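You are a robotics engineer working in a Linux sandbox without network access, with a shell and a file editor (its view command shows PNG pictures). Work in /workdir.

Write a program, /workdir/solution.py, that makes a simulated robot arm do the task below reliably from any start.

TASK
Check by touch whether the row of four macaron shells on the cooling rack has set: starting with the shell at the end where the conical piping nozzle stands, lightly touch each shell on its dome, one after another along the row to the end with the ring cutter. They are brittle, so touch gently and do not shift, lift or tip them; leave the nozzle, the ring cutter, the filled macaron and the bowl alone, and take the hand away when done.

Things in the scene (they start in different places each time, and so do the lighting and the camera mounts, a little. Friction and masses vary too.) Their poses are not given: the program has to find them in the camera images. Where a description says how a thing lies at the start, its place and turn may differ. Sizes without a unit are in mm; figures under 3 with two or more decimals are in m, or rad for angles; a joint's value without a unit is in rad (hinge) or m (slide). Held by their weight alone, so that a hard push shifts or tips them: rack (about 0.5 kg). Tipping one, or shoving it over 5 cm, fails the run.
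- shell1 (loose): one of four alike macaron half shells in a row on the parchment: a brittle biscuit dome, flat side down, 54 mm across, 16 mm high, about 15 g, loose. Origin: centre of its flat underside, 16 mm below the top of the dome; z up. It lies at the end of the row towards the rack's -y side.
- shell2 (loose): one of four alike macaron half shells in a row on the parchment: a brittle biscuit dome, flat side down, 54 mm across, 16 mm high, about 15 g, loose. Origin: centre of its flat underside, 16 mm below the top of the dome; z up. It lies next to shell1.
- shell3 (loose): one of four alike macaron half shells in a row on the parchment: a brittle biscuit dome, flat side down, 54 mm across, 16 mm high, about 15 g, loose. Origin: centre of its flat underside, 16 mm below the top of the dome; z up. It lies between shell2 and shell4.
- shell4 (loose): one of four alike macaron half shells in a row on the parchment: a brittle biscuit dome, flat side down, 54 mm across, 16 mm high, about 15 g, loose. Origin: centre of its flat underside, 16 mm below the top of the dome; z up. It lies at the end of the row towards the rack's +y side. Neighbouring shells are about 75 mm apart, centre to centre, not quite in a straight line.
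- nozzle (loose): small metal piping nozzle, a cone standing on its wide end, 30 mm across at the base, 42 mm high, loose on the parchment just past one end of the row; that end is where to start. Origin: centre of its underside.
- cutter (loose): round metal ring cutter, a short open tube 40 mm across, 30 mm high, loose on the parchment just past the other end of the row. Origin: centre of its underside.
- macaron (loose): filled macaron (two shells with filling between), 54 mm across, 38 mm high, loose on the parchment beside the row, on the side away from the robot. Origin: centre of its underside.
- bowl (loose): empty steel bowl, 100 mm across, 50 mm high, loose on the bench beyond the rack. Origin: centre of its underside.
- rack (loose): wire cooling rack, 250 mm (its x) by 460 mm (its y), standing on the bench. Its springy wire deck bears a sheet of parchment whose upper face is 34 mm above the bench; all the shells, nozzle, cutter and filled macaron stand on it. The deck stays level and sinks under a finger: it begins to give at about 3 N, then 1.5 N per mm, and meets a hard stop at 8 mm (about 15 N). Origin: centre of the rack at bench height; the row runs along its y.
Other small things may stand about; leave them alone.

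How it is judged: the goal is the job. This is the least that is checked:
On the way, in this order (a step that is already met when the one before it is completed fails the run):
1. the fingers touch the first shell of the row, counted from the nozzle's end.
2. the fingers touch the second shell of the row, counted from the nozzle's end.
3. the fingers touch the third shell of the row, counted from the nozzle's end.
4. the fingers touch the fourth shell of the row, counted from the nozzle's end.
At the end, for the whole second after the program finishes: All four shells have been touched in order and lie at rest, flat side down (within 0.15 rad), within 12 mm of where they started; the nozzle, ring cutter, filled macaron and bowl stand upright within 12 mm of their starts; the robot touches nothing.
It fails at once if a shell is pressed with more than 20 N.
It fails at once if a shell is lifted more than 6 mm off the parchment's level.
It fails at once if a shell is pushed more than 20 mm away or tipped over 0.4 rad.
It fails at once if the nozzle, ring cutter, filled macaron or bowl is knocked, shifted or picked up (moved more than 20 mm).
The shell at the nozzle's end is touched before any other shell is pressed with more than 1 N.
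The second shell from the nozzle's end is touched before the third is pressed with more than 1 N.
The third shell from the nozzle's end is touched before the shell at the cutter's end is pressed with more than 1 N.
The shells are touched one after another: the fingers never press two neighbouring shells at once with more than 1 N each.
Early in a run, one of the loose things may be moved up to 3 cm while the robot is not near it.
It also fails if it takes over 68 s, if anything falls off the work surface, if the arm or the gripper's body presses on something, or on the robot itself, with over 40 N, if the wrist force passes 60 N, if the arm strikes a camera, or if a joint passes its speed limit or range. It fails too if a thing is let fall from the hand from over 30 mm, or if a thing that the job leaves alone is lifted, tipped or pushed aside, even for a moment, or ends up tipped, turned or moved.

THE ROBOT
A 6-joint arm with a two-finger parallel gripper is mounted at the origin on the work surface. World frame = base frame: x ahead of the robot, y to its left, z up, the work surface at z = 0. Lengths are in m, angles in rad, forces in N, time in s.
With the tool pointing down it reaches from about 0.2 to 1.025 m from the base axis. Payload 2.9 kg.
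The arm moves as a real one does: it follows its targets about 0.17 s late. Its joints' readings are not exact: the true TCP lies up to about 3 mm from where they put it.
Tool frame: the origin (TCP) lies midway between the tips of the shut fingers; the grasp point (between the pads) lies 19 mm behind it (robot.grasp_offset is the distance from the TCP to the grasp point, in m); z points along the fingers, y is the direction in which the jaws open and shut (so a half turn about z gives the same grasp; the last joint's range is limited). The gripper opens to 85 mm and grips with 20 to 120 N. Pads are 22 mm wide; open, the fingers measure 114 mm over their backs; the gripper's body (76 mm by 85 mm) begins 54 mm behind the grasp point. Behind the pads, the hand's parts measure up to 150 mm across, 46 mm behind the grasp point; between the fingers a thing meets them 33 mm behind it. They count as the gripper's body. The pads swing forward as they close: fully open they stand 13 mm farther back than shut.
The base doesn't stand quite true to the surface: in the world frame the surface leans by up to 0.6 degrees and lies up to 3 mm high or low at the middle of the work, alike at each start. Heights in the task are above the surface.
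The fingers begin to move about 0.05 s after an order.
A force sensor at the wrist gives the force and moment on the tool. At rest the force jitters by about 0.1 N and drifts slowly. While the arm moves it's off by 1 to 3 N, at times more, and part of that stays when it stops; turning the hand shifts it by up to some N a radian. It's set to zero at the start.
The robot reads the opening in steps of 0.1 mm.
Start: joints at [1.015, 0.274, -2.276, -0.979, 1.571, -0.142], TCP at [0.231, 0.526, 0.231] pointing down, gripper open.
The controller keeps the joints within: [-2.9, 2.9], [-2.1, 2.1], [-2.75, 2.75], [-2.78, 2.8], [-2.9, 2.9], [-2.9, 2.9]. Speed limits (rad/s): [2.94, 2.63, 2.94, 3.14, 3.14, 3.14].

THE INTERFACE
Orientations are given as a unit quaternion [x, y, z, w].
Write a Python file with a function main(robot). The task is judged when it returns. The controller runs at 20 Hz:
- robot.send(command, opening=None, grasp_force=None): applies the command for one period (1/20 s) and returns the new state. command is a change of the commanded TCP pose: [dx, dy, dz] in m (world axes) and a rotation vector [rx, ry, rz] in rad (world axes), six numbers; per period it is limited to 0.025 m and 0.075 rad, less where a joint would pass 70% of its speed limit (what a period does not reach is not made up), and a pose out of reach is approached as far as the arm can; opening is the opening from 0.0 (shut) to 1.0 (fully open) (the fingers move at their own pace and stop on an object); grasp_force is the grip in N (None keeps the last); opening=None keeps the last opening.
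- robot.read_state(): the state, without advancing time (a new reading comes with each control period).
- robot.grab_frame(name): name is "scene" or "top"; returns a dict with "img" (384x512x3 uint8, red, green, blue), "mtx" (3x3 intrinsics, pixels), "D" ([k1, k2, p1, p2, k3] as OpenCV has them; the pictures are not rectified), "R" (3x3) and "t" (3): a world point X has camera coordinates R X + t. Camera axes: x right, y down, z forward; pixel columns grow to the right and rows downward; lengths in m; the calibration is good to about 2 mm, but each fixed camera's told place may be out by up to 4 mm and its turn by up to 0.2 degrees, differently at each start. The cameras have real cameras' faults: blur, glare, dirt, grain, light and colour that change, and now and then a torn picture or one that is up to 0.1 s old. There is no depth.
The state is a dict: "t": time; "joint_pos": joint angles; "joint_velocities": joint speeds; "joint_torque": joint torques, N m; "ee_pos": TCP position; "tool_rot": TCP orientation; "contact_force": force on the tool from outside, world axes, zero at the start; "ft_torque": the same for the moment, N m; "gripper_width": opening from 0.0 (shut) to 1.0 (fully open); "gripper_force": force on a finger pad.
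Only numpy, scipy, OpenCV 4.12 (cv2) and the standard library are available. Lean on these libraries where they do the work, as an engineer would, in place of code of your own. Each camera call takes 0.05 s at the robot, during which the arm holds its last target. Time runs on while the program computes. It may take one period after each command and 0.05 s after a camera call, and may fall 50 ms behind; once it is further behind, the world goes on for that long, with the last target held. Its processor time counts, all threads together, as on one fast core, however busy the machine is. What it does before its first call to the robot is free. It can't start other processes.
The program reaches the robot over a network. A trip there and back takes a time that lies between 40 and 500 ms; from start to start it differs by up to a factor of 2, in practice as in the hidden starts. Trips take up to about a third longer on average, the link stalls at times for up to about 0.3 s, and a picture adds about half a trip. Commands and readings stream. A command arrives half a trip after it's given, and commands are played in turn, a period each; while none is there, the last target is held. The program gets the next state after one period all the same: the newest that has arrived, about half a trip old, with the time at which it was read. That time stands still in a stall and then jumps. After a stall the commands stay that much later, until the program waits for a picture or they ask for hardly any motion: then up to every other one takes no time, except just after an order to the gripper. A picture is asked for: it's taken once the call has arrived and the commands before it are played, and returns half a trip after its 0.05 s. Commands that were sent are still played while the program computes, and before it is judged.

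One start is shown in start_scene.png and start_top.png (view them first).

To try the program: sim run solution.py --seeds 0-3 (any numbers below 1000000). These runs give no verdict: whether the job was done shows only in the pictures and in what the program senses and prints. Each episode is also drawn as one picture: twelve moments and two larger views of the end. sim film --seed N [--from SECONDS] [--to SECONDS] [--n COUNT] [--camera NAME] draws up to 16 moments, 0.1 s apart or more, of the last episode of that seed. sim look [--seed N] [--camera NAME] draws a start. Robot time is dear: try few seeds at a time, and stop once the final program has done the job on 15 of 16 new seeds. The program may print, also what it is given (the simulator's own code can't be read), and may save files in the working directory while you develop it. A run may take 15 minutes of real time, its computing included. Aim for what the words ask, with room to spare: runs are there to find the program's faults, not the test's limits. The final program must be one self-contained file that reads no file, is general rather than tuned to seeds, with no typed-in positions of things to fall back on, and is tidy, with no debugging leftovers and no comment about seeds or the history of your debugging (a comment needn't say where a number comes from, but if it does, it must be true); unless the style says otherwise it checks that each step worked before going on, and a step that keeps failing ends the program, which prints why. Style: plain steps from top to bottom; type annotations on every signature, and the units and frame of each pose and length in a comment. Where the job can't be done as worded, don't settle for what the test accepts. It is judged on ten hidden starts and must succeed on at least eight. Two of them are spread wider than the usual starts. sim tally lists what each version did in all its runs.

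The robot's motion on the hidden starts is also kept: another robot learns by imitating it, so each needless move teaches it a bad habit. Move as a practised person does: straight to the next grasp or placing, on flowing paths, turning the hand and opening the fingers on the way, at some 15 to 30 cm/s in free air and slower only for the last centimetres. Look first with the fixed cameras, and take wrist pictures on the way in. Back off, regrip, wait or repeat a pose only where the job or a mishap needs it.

View /workdir/start_scene.png

View /workdir/start_top.png

```bash
cd /workdir; ls -la; sim --help; sim run --help; sim look --help; python3 -V; nproc
```

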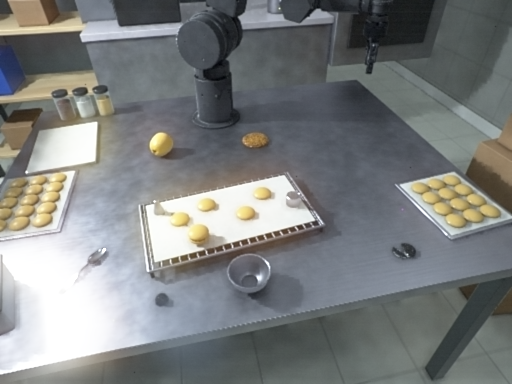

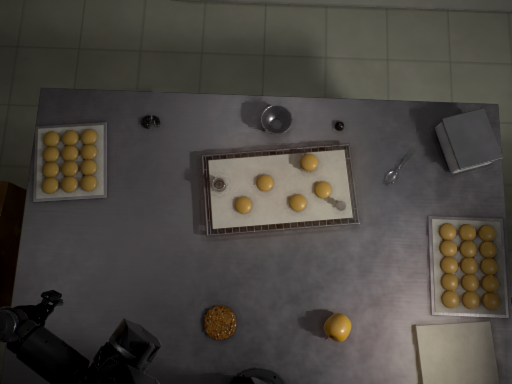

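```text
total 428
drwxr-xr-x  3 agent agent   4096 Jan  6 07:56 .
drwxr-xr-x 23 root  root    4096 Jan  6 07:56 ..
drwxr-xr-x  2 agent agent   4096 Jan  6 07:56 pics
-rw-r--r--  1 agent agent 230176 Jan  1  1970 start_scene.png
-rw-r--r--  1 agent agent 190966 Jan  1  1970 start_top.png
usage: sim [-h] {run,look,film,tally} ...

positional arguments:
  {run,look,film,tally}

options:
  -h, --help            show this help message and exit
usage: sim run [-h] [--seeds SEEDS] [--film] program

positional arguments:
  program

options:
  -h, --help     show this help message and exit
  --seeds SEEDS
  --film
usage: sim look [-h] [--seed SEED] [--camera CAMERA]

options:
  -h, --help       show this help message and exit
  --seed SEED
  --camera CAMERA
Python 3.13.15
4
```

```bash
cd /workdir; mkdir -p data; cat > grab.py <<'E'
import numpy as np, pickle, os, glob
def main(robot):
    s=robot.read_state()
    fr={n:[robot.grab_frame(n) for _ in range(3)] for n in ("top","scene")}
    k=len(glob.glob("data/*.pkl"))
    pickle.dump(fr,open(f"data/f{k:02d}.pkl","wb"))
    print(k,robot.read_state(),robot.grasp_offset,[a for a in dir(robot) if a[0]!='_'])
    for n in fr: print({a:b for a,b in fr[n][0].items() if a!='img'})
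E
sim run grab.py --seeds 0-1; ls data pics; sim look --seed 2; sim tally
```

```text
seed 0: ran (2.13 s)
  peaks (forces smoothed over 0.04 s; joint_speed as a share of its limit): {'wrist_N': 0.02, 'joint_speed': 0.0}
  printed:
    1 {'t': 0.8, 'joint_pos': array([ 1.0147024 ,  0.27431008, -2.27617988, -0.97848202,  1.57079387,
           -0.14231047]), 'joint_velocities': array([-0.00183899,  0.00249701,  0.00237019,  0.00124601,  0.00021654,
           -0.00396908]), 'joint_torque': array([-3.12316134e-01, -5.50644941e+01,  3.15637255e+01, -9.70481316e+00,
           -1.05523618e-02,  8.29458299e-04]), 'ee_pos': array([0.2310189 , 0.52612915, 0.23078934]), 'tool_rot': array([ 8.37280072e-01,  5.46773914e-01, -5.48559822e-04,  2.57062744e-04]), 'contact_force': array([-0.0896078 , -0.01305778,  0.10782239]), 'ft_torque': array([0.00058679, 0.00411361, 0.00383304]), 'gripper_force': 0.0, 'gripper_width': 1.000117096018735} 0.0187 ['PlanningError', 'grab_frame', 'grasp_offset', 'read_state', 'send']
    {'mtx': array([[486.63466667,   0.        , 252.25733333],
           [  0.        , 486.12266667, 194.01733333],
           [  0.        ,   0.        ,   1.        ]]), 'D': array([0., 0., 0., 0., 0.]), 'R': array([[ 0.0210366 , -0.99976666, -0.00490877],
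           [-0.97796763, -0.01955744, -0.20783845],
           [ 0.20769395,  0.00917283, -0.97815085]]), 't': array([0.01726986, 0.59688482, 1.41395608])}
    {'mtx': array([[351.616,   0.   , 255.5  ],
           [  0.   , 351.616, 191.5  ],
           [  0.   ,   0.   ,   1.   ]]), 'D': array([-0.05,  0.06,  0.  ,  0.  ,  0.  ]), 'R': array([[ 0.20419378,  0.9788452 ,  0.01292156],
           [ 0.63811803, -0.12308265, -0.76003687],
           [-0.74236802,  0.16344028, -0.64975149]]), 't': array([-0.14715592, -0.34286751,  1.47446946])}
seed 1: ran (2.07 s)
  peaks (forces smoothed over 0.04 s; joint_speed as a share of its limit): {'wrist_N': 0.02, 'joint_speed': 0.0}
  printed:
    0 {'t': 0.7417, 'joint_pos': array([ 1.01470792,  0.27429048, -2.27616962, -0.97847583,  1.57079313,
           -0.14232179]), 'joint_velocities': array([ 0.00045285,  0.00077555, -0.00052142,  0.00330526, -0.00068065,
           -0.00110556]), 'joint_torque': array([-3.06844206e-01, -5.50694362e+01,  3.15756463e+01, -9.71289419e+00,
           -1.24238259e-02,  1.40283864e-02]), 'ee_pos': array([0.23101921, 0.52613528, 0.23080356]), 'tool_rot': array([ 8.37275474e-01,  5.46780968e-01, -5.37683529e-04,  2.52395622e-04]), 'contact_force': array([ 0.01670376, -0.04262217,  0.05918938]), 'ft_torque': array([-0.00584916, -0.00700008,  0.00046642]), 'gripper_force': 0.0, 'gripper_width': 1.000117096018735} 0.0187 ['PlanningError', 'grab_frame', 'grasp_offset', 'read_state', 'send']
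    {'mtx': array([[486.63466667,   0.        , 252.25733333],
           [  0.        , 486.12266667, 194.01733333],
           [  0.        ,   0.        ,   1.        ]]), 'D': array([0., 0., 0., 0., 0.]), 'R': array([[-0.0861869 , -0.99624488, -0.00824416],
           [-0.97327132,  0.08596174, -0.21296367],
           [ 0.21287265, -0.01033088, -0.97702534]]), 't': array([0.07330552, 0.59804627, 1.39492155])}
    {'mtx': array([[351.616,   0.   , 255.5  ],
           [  0.   , 351.616, 191.5  ],
           [  0.   ,   0.   ,   1.   ]]), 'D': array([-0.05,  0.06,  0.  ,  0.  ,  0.  ]), 'R': array([[ 0.20418694,  0.97890171, -0.00768992],
           [ 0.66213846, -0.14389133, -0.73543725],
           [-0.72102729,  0.14507489, -0.6775492 ]]), 't': array([-0.14901166, -0.3793511 ,  1.44949861])}
2 run
data:
f00.pkl
f01.pkl

pics:
picture: /workdir/pics/look_1.png
version 1, grab.py: 2 runs, on seeds 0-1; peak wrist force 0 N, highest fall 0 mm, largest shift of a thing to be left alone 0 mm
The program as it stands hasn't run.
```

View /workdir/pics/look_1.png

```bash
cd /workdir; cat > grab.py <<'E'
import numpy as np, pickle, os, glob, time
def main(robot):
    fr={n:[robot.grab_frame(n) for _ in range(2)] for n in ("top","scene")}
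    k=os.urandom(3).hex()
    pickle.dump(fr,open(f"data/{k}.pkl","wb"))
    print(k)
E
mv data/f01.pkl data/s000.pkl; mv data/f00.pkl data/s001.pkl
cat > ren.py <<'E'
import sys,re,os
s=None
for l in sys.stdin:
    m=re.match(r'seed (\d+)',l)
    if m: s=int(m[1])
    m=re.match(r'\s+([0-9a-f]{6})$',l)
    if m: os.rename(f'data/{m[1]}.pkl',f'data/s{s:03d}.pkl')
E
sim run grab.py --seeds 2-13 | python3 ren.py; ls data pics; python3 -c "
import cv2;print(cv2.imread('pics/look_1.png').shape)"
```

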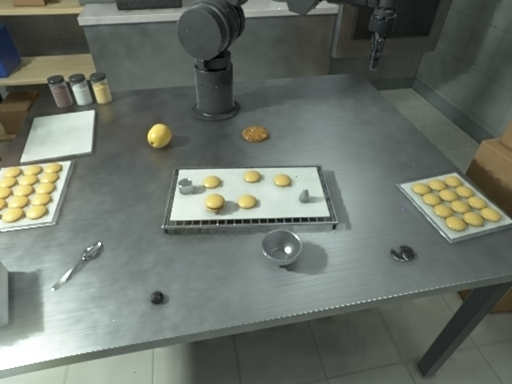

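```text
data:
s000.pkl
s001.pkl
s002.pkl
s003.pkl
s004.pkl
s005.pkl
s006.pkl
s007.pkl
s008.pkl
s009.pkl
s010.pkl
s011.pkl
s012.pkl
s013.pkl

pics:
look_1.png
(384, 512, 3)
```

```bash
cd /workdir; cat > mont.py <<'E'
import pickle,glob,cv2,numpy as np,sys
def ortho(f,z,x0=0.3,x1=0.85,y0=-0.38,y1=0.38,res=0.00125):
    xs=np.arange(x1,x0,-res); ys=np.arange(y1,y0,-res)
    Y,X=np.meshgrid(ys,xs)
    P=np.stack([X,Y,np.full_like(X,z)],-1).reshape(-1,3)
    uv=cv2.projectPoints(P,cv2.Rodrigues(f['R'])[0],f['t'],f['mtx'],f['D'])[0].reshape(*X.shape,2).astype(np.float32)
    return cv2.remap(f['img'],uv[...,0],uv[...,1],cv2.INTER_CUBIC)[...,::-1]
fs=sorted(glob.glob('data/s*.pkl'))
for k in range(0,len(fs),5):
    rows=[]
    for p in fs[k:k+5]:
        fr=pickle.load(open(p,'rb'))
        rows.append(np.hstack([ortho(fr[n][0],0.034) for n in('top','scene')])[30:400])
    cv2.imwrite(f'pics/m{k//5}.png',np.vstack(rows))
E
python3 mont.py
```

View /workdir/pics/m0.png

View /workdir/pics/m1.png

View /workdir/pics/m2.png

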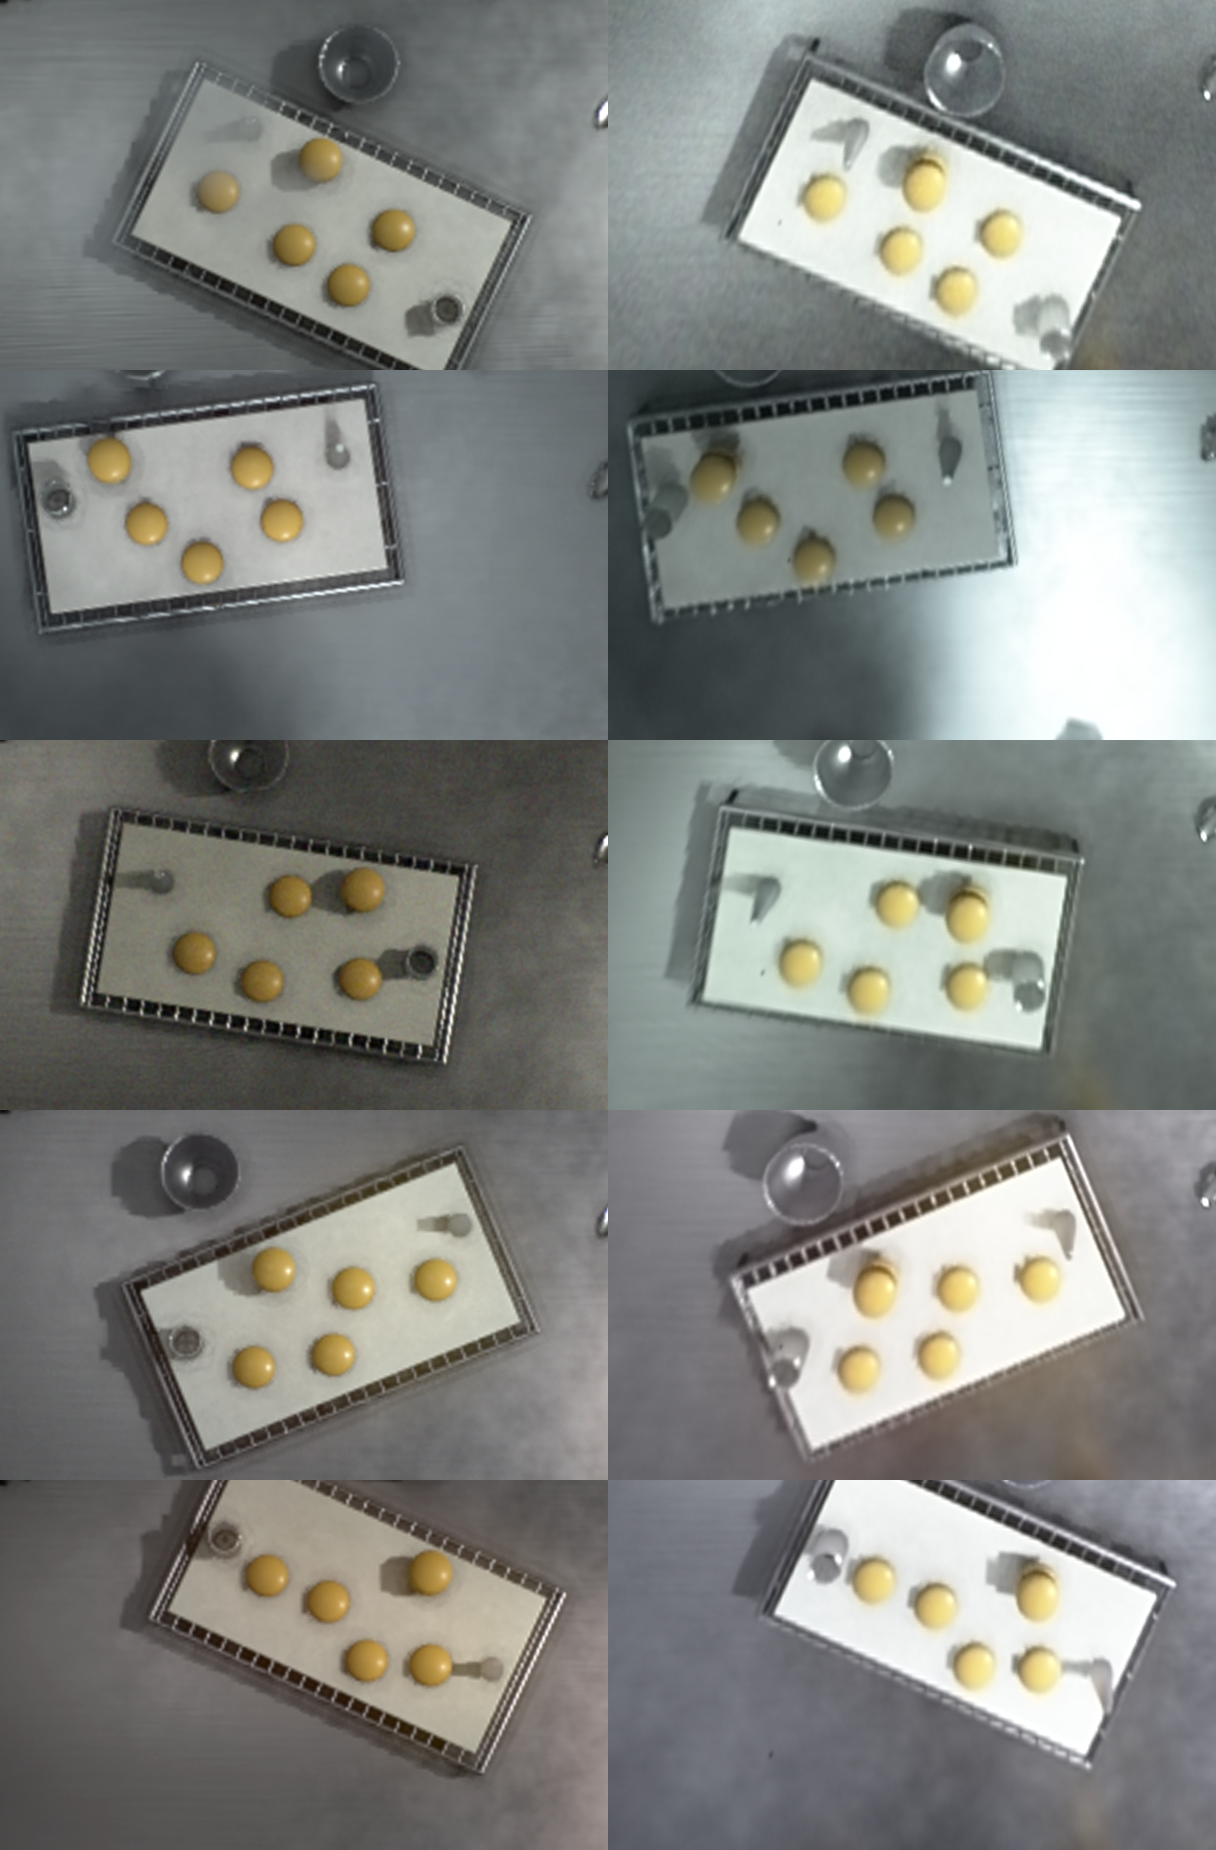

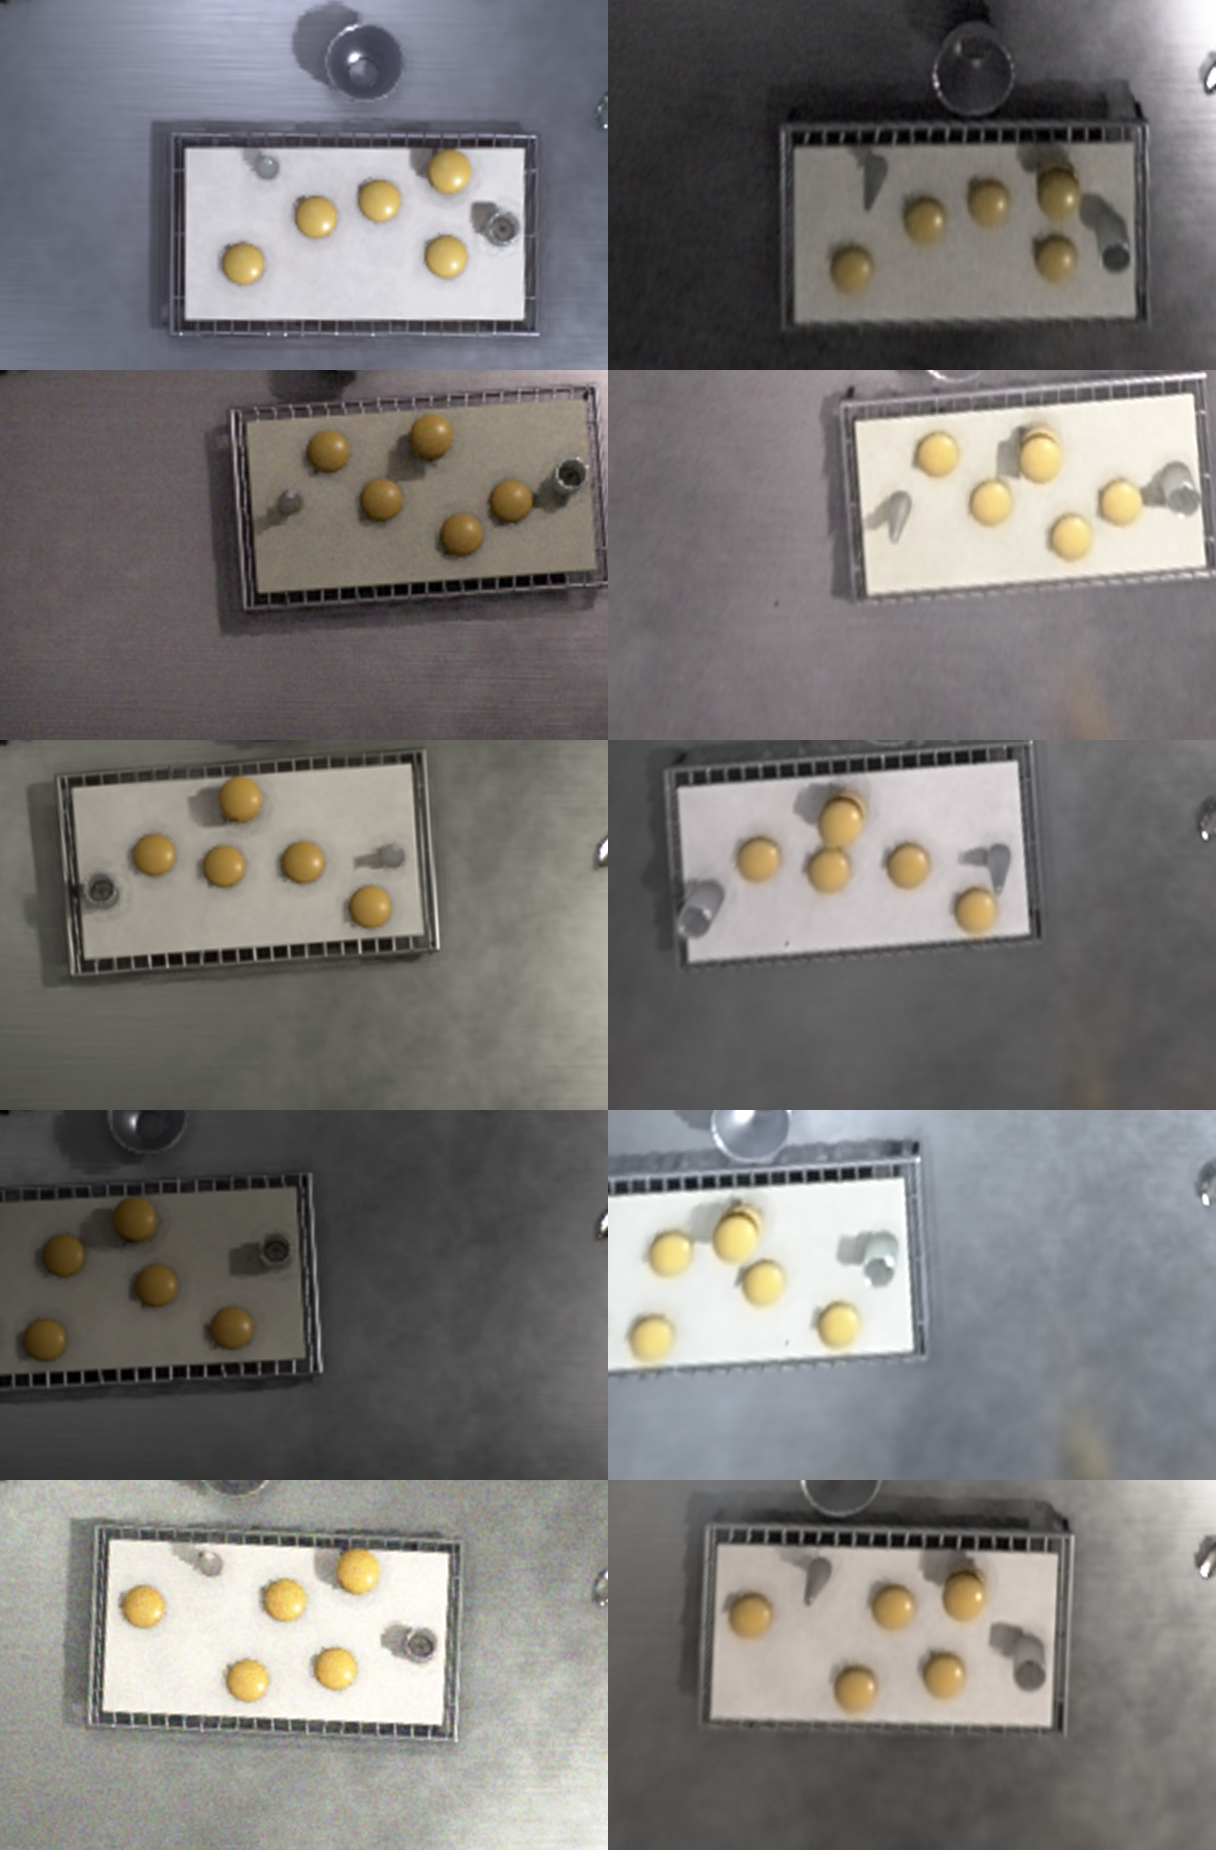

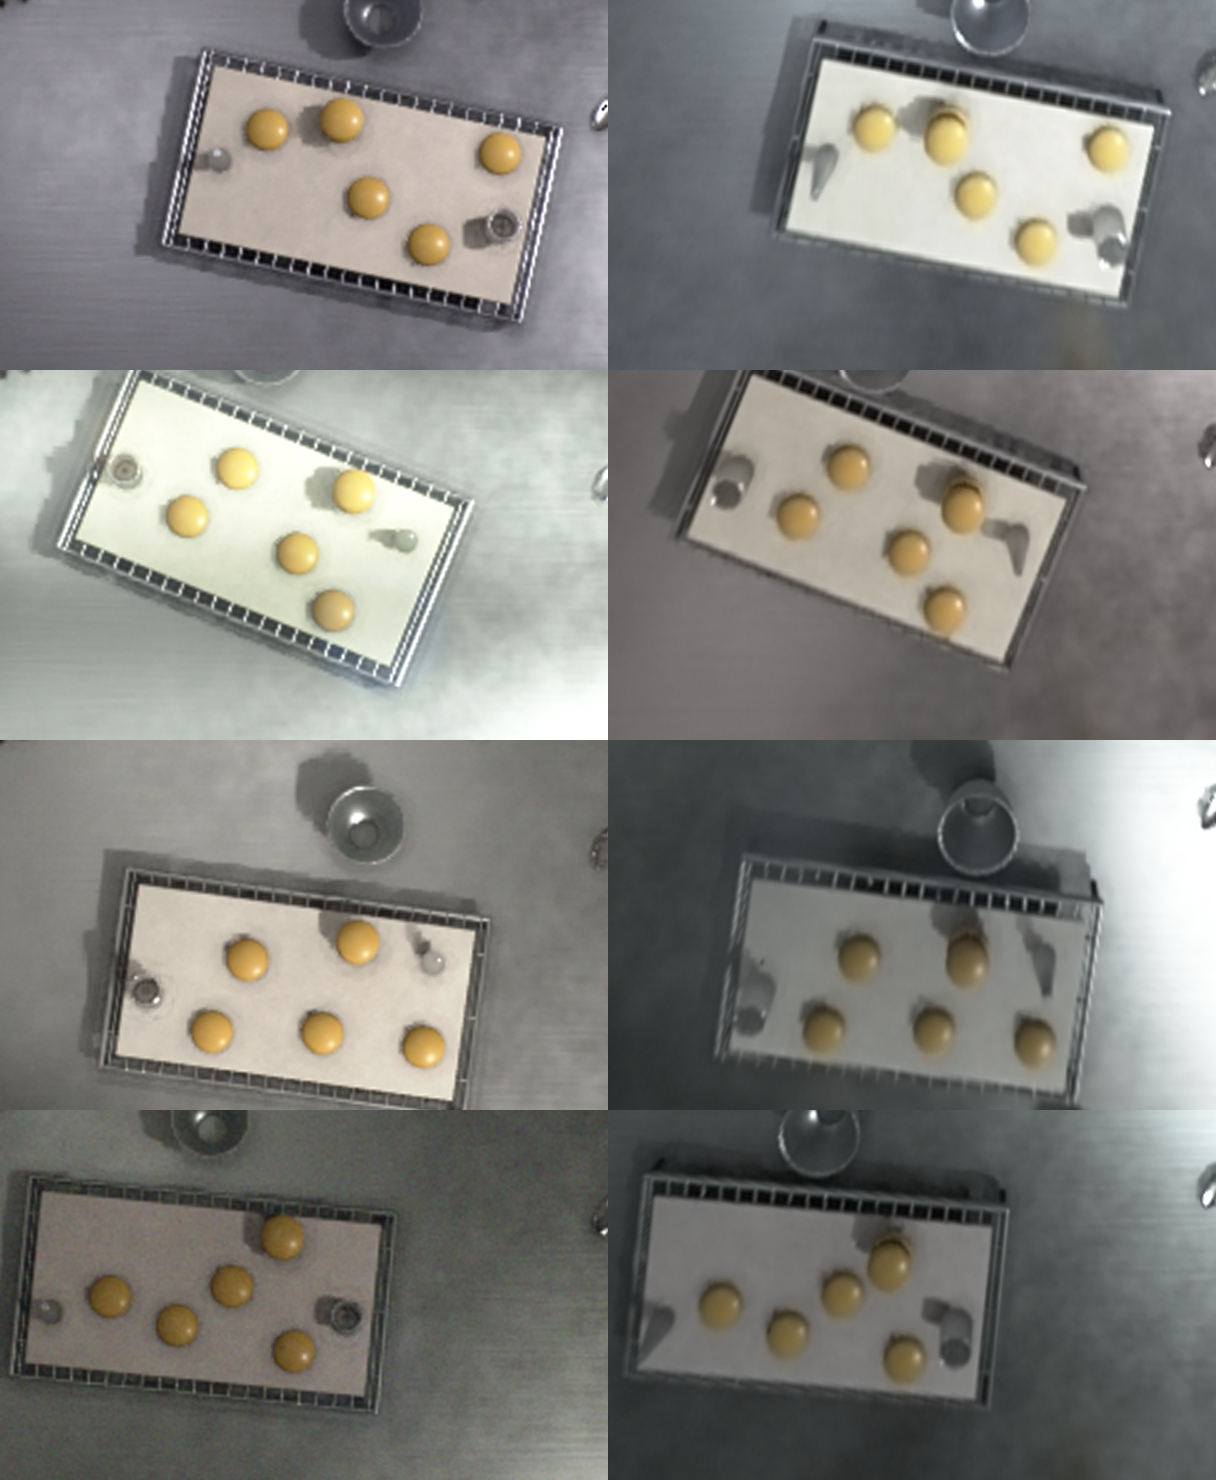

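```bash
cd /workdir; cat > vision.py <<'E'
"""Touch four macaron shells lightly on their domes, from the nozzle's end to the cutter's end.

Lengths are in m, angles in rad, forces in N, times in s. The world frame is the robot's base
frame. The sheet frame has its origin in the middle of the parchment, x across the row, y along it.
"""
from dataclasses import dataclass, replace
from typing import Any

import cv2
import numpy as np
from scipy.optimize import minimize
from scipy.spatial.transform import Rotation

Array = np.ndarray

# The things. A profile lists (radius, height above the parchment) of a round thing, in m.
SHEET_Z = 0.034                        # m, world z of the parchment
SHEET_SIZE = np.array([0.214, 0.424])  # m, sheet frame x and y, as measured in the pictures
SHELL_RADIUS = 0.027                   # m
DOME_Z = SHEET_Z + 0.016               # m, world z of the top of a shell
SHELL = np.array([(0.027, 0.0), (0.027, 0.004), (0.023, 0.009), (0.014, 0.014), (0.0, 0.016)])
MACARON = np.vstack([(0.020, 0.0), (0.027, 0.010), SHELL + (0.0, 0.022)])
NOZZLE = np.array([(0.015, 0.0), (0.003, 0.042)])
CUTTER = np.array([(0.020, 0.0), (0.020, 0.030)])

# Seeing.
BENCH_CENTRE = np.array([0.6, 0.0])    # m, world xy: middle of the area searched for the rack
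BENCH_SIZE = np.array([0.9, 1.3])      # m, world x and y of that area
VIEW_SIZE = np.array([0.36, 0.54])     # m, sheet frame x and y of a rectified view of the rack
PIXEL = 0.002                          # m per pixel of that view
SHIFT_RANGE = 0.040                    # m, how far from its last place a shell is looked for


class StepFailed(Exception):
    """A step's check failed; the message says why."""


@dataclass
class View:
    """A picture rectified onto the parchment's level: rows along sheet x, columns along sheet y."""
    image: Array   # red, green, blue as floats
    camera: Array  # m, sheet frame xyz of the camera, z above the parchment


def turn(angle: float) -> Array:
    """The 2x2 matrix of a turn by angle (rad) about z."""
    return Rotation.from_euler("z", angle).as_matrix()[:2, :2]


def rectify(frame: dict, pose: Array, size: Array, pixel: float) -> View:
    """Rectify an area of the given size (m) about pose (world x, y in m, yaw in rad)."""
    axes, shape = turn(pose[2]), np.round(size / pixel).astype(int) + 1
    to_world = np.zeros((3, 3))
    to_world[:2, :2] = pixel * axes[:, ::-1]
    to_world[:, 2] = [*(pose[:2] - axes @ size / 2), SHEET_Z]
    to_camera = frame["R"] @ to_world + np.outer(frame["t"], [0, 0, 1])
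    maps = cv2.initUndistortRectifyMap(frame["mtx"], frame["D"], np.linalg.inv(to_camera), np.eye(3),
                                       (int(shape[1]), int(shape[0])), cv2.CV_32FC1)
    image = cv2.remap(frame["img"].astype(np.float32), *maps, cv2.INTER_LINEAR,
                      borderMode=cv2.BORDER_REPLICATE)
    camera = -frame["R"].T @ frame["t"]
    return View(image, np.array([*((camera[:2] - pose[:2]) @ axes), camera[2] - SHEET_Z]))


def to_pixels(xy: Array) -> Array:
    """Column and row, in a view of the rack, of sheet frame points xy (m)."""
    return ((xy + VIEW_SIZE / 2) / PIXEL)[..., ::-1].astype(np.float32)


def view_grid() -> Array:
    """Sheet frame xy (m) of every pixel in a view of the rack."""
    shape = np.round(VIEW_SIZE / PIXEL).astype(int) + 1
    return np.moveaxis(np.indices(shape), 0, -1) * PIXEL - VIEW_SIZE / 2


GRID = view_grid()
ON_SHEET = np.all(np.abs(GRID) < SHEET_SIZE / 2, axis=-1)


def log_brightness(view: View) -> Array:
    """Smoothed log brightness, in which an edge's strength does not depend on the exposure."""
    return np.log(cv2.GaussianBlur(view.image.mean(axis=2), (0, 0), 0.8) + 8.0)


def find_sheet(top: dict) -> Array:
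    """Pose of the parchment (world x, y in m, yaw in rad): a rectangle brighter than its border."""
    pixel, band = 0.004, 0.007  # m: pixel size, and how far either side of the edge to compare
    bright = log_brightness(rectify(top, np.array([*BENCH_CENTRE, 0.0]), BENCH_SIZE, pixel))
    along = np.linspace(-0.47, 0.47, 24)
    normals = np.array([(1, 0), (-1, 0), (0, 1), (0, -1)])
    edges = (normals[:, None] / 2 + along[:, None] * normals[:, None, ::-1]) * SHEET_SIZE

    def contrast(centres: Array, yaw: float) -> Array:
        """How well the sheet's four edges show at each of the centres (m, world xy)."""
        levels = []
        for side in (-band, band):
            offsets = (edges + side * normals[:, None]).reshape(-1, 2) @ turn(yaw).T
            at = ((centres - BENCH_CENTRE + BENCH_SIZE / 2) / pixel).astype(np.float32)
            offsets = (offsets / pixel).astype(np.float32)
            levels.append(cv2.remap(bright, at[:, 1:] + offsets[:, 1], at[:, :1] + offsets[:, 0],
                                    cv2.INTER_LINEAR, borderMode=cv2.BORDER_REPLICATE))
        return np.tanh((levels[0] - levels[1]) / 0.4).mean(axis=1)
    return contrast
E
cat > tear.py <<'E'
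import pickle,glob,numpy as np,cv2
for p in sorted(glob.glob('data/s*.pkl')):
    fr=pickle.load(open(p,'rb'))
    o=[]
    for n in fr:
        a,b=[cv2.GaussianBlur(f['img'].astype(np.float32).mean(2),(0,0),1) for f in fr[n][:2]]
        d=np.abs(a/a.mean()-b/b.mean()).mean(1)
        o.append(f"{n} gain {a.mean()/b.mean():.2f} med {np.median(d):.3f} max {d.max():.3f}@{d.argmax()} cam {np.round(-fr[n][0]['R'].T@fr[n][0]['t'],2)}")
    print(p,*o)
fr=pickle.load(open('data/s007.pkl','rb'))
a=cv2.resize(fr['scene'][0]['img'][150:260,150:400,::-1],None,fx=5,fy=5,interpolation=cv2.INTER_CUBIC)
b=cv2.resize(fr['top'][0]['img'][120:230,120:370,::-1],None,fx=5,fy=5,interpolation=cv2.INTER_CUBIC)
cv2.imwrite('pics/z.png',np.vstack([a,b]))
E
python3 tear.py
```

View /workdir/pics/z.png

```text
data/s000.pkl top gain 1.00 med 0.001 max 0.003@193 cam [0.29 0.02 1.51] scene gain 1.00 med 0.031 max 0.064@247 cam [ 1.34 -0.14  0.7 ]
data/s001.pkl top gain 0.98 med 0.002 max 0.005@373 cam [0.29 0.04 1.49] scene gain 0.99 med 0.008 max 0.018@178 cam [ 1.33 -0.12  0.7 ]
data/s002.pkl top gain 1.00 med 0.015 max 0.036@337 cam [0.29 0.01 1.49] scene gain 1.00 med 0.007 max 0.013@206 cam [ 1.32 -0.11  0.7 ]
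data/s003.pkl top gain 1.00 med 0.003 max 0.009@357 cam [0.32 0.   1.52] scene gain 1.02 med 0.026 max 0.050@258 cam [ 1.33 -0.12  0.7 ]
data/s004.pkl top gain 1.10 med 0.022 max 0.036@171 cam [0.31 0.01 1.52] scene gain 1.00 med 0.017 max 0.030@299 cam [ 1.36 -0.12  0.69]
data/s005.pkl top gain 1.00 med 0.001 max 0.001@355 cam [0.29 0.02 1.52] scene gain 1.01 med 0.024 max 0.046@327 cam [ 1.35 -0.12  0.7 ]
data/s006.pkl top gain 1.02 med 0.053 max 0.111@209 cam [0.29 0.02 1.49] scene gain 1.00 med 0.007 max 0.020@2 cam [ 1.35 -0.11  0.7 ]
data/s007.pkl top gain 1.02 med 0.010 max 0.021@191 cam [0.28 0.02 1.5 ] scene gain 1.00 med 0.010 max 0.021@209 cam [ 1.32 -0.13  0.68]
data/s008.pkl top gain 1.01 med 0.103 max 0.233@181 cam [0.29 0.03 1.52] scene gain 1.00 med 0.001 max 0.001@12 cam [ 1.34 -0.1   0.7 ]
data/s009.pkl top gain 0.97 med 0.015 max 0.041@358 cam [0.3  0.01 1.51] scene gain 1.00 med 0.003 max 0.010@0 cam [ 1.32 -0.12  0.7 ]
data/s010.pkl top gain 1.02 med 0.003 max 0.008@223 cam [0.29 0.01 1.51] scene gain 1.00 med 0.003 max 0.007@30 cam [ 1.35 -0.13  0.68]
data/s011.pkl top gain 1.02 med 0.192 max 0.313@210 cam [0.3  0.02 1.52] scene gain 1.00 med 0.001 max 0.002@0 cam [ 1.33 -0.12  0.71]
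data/s012.pkl top gain 1.00 med 0.003 max 0.007@374 cam [0.3  0.03 1.5 ] scene gain 1.00 med 0.009 max 0.020@281 cam [ 1.36 -0.11  0.68]
data/s013.pkl top gain 1.00 med 0.012 max 0.023@33 cam [0.31 0.03 1.52] scene gain 1.00 med 0.003 max 0.008@55 cam [ 1.32 -0.11  0.68]
```

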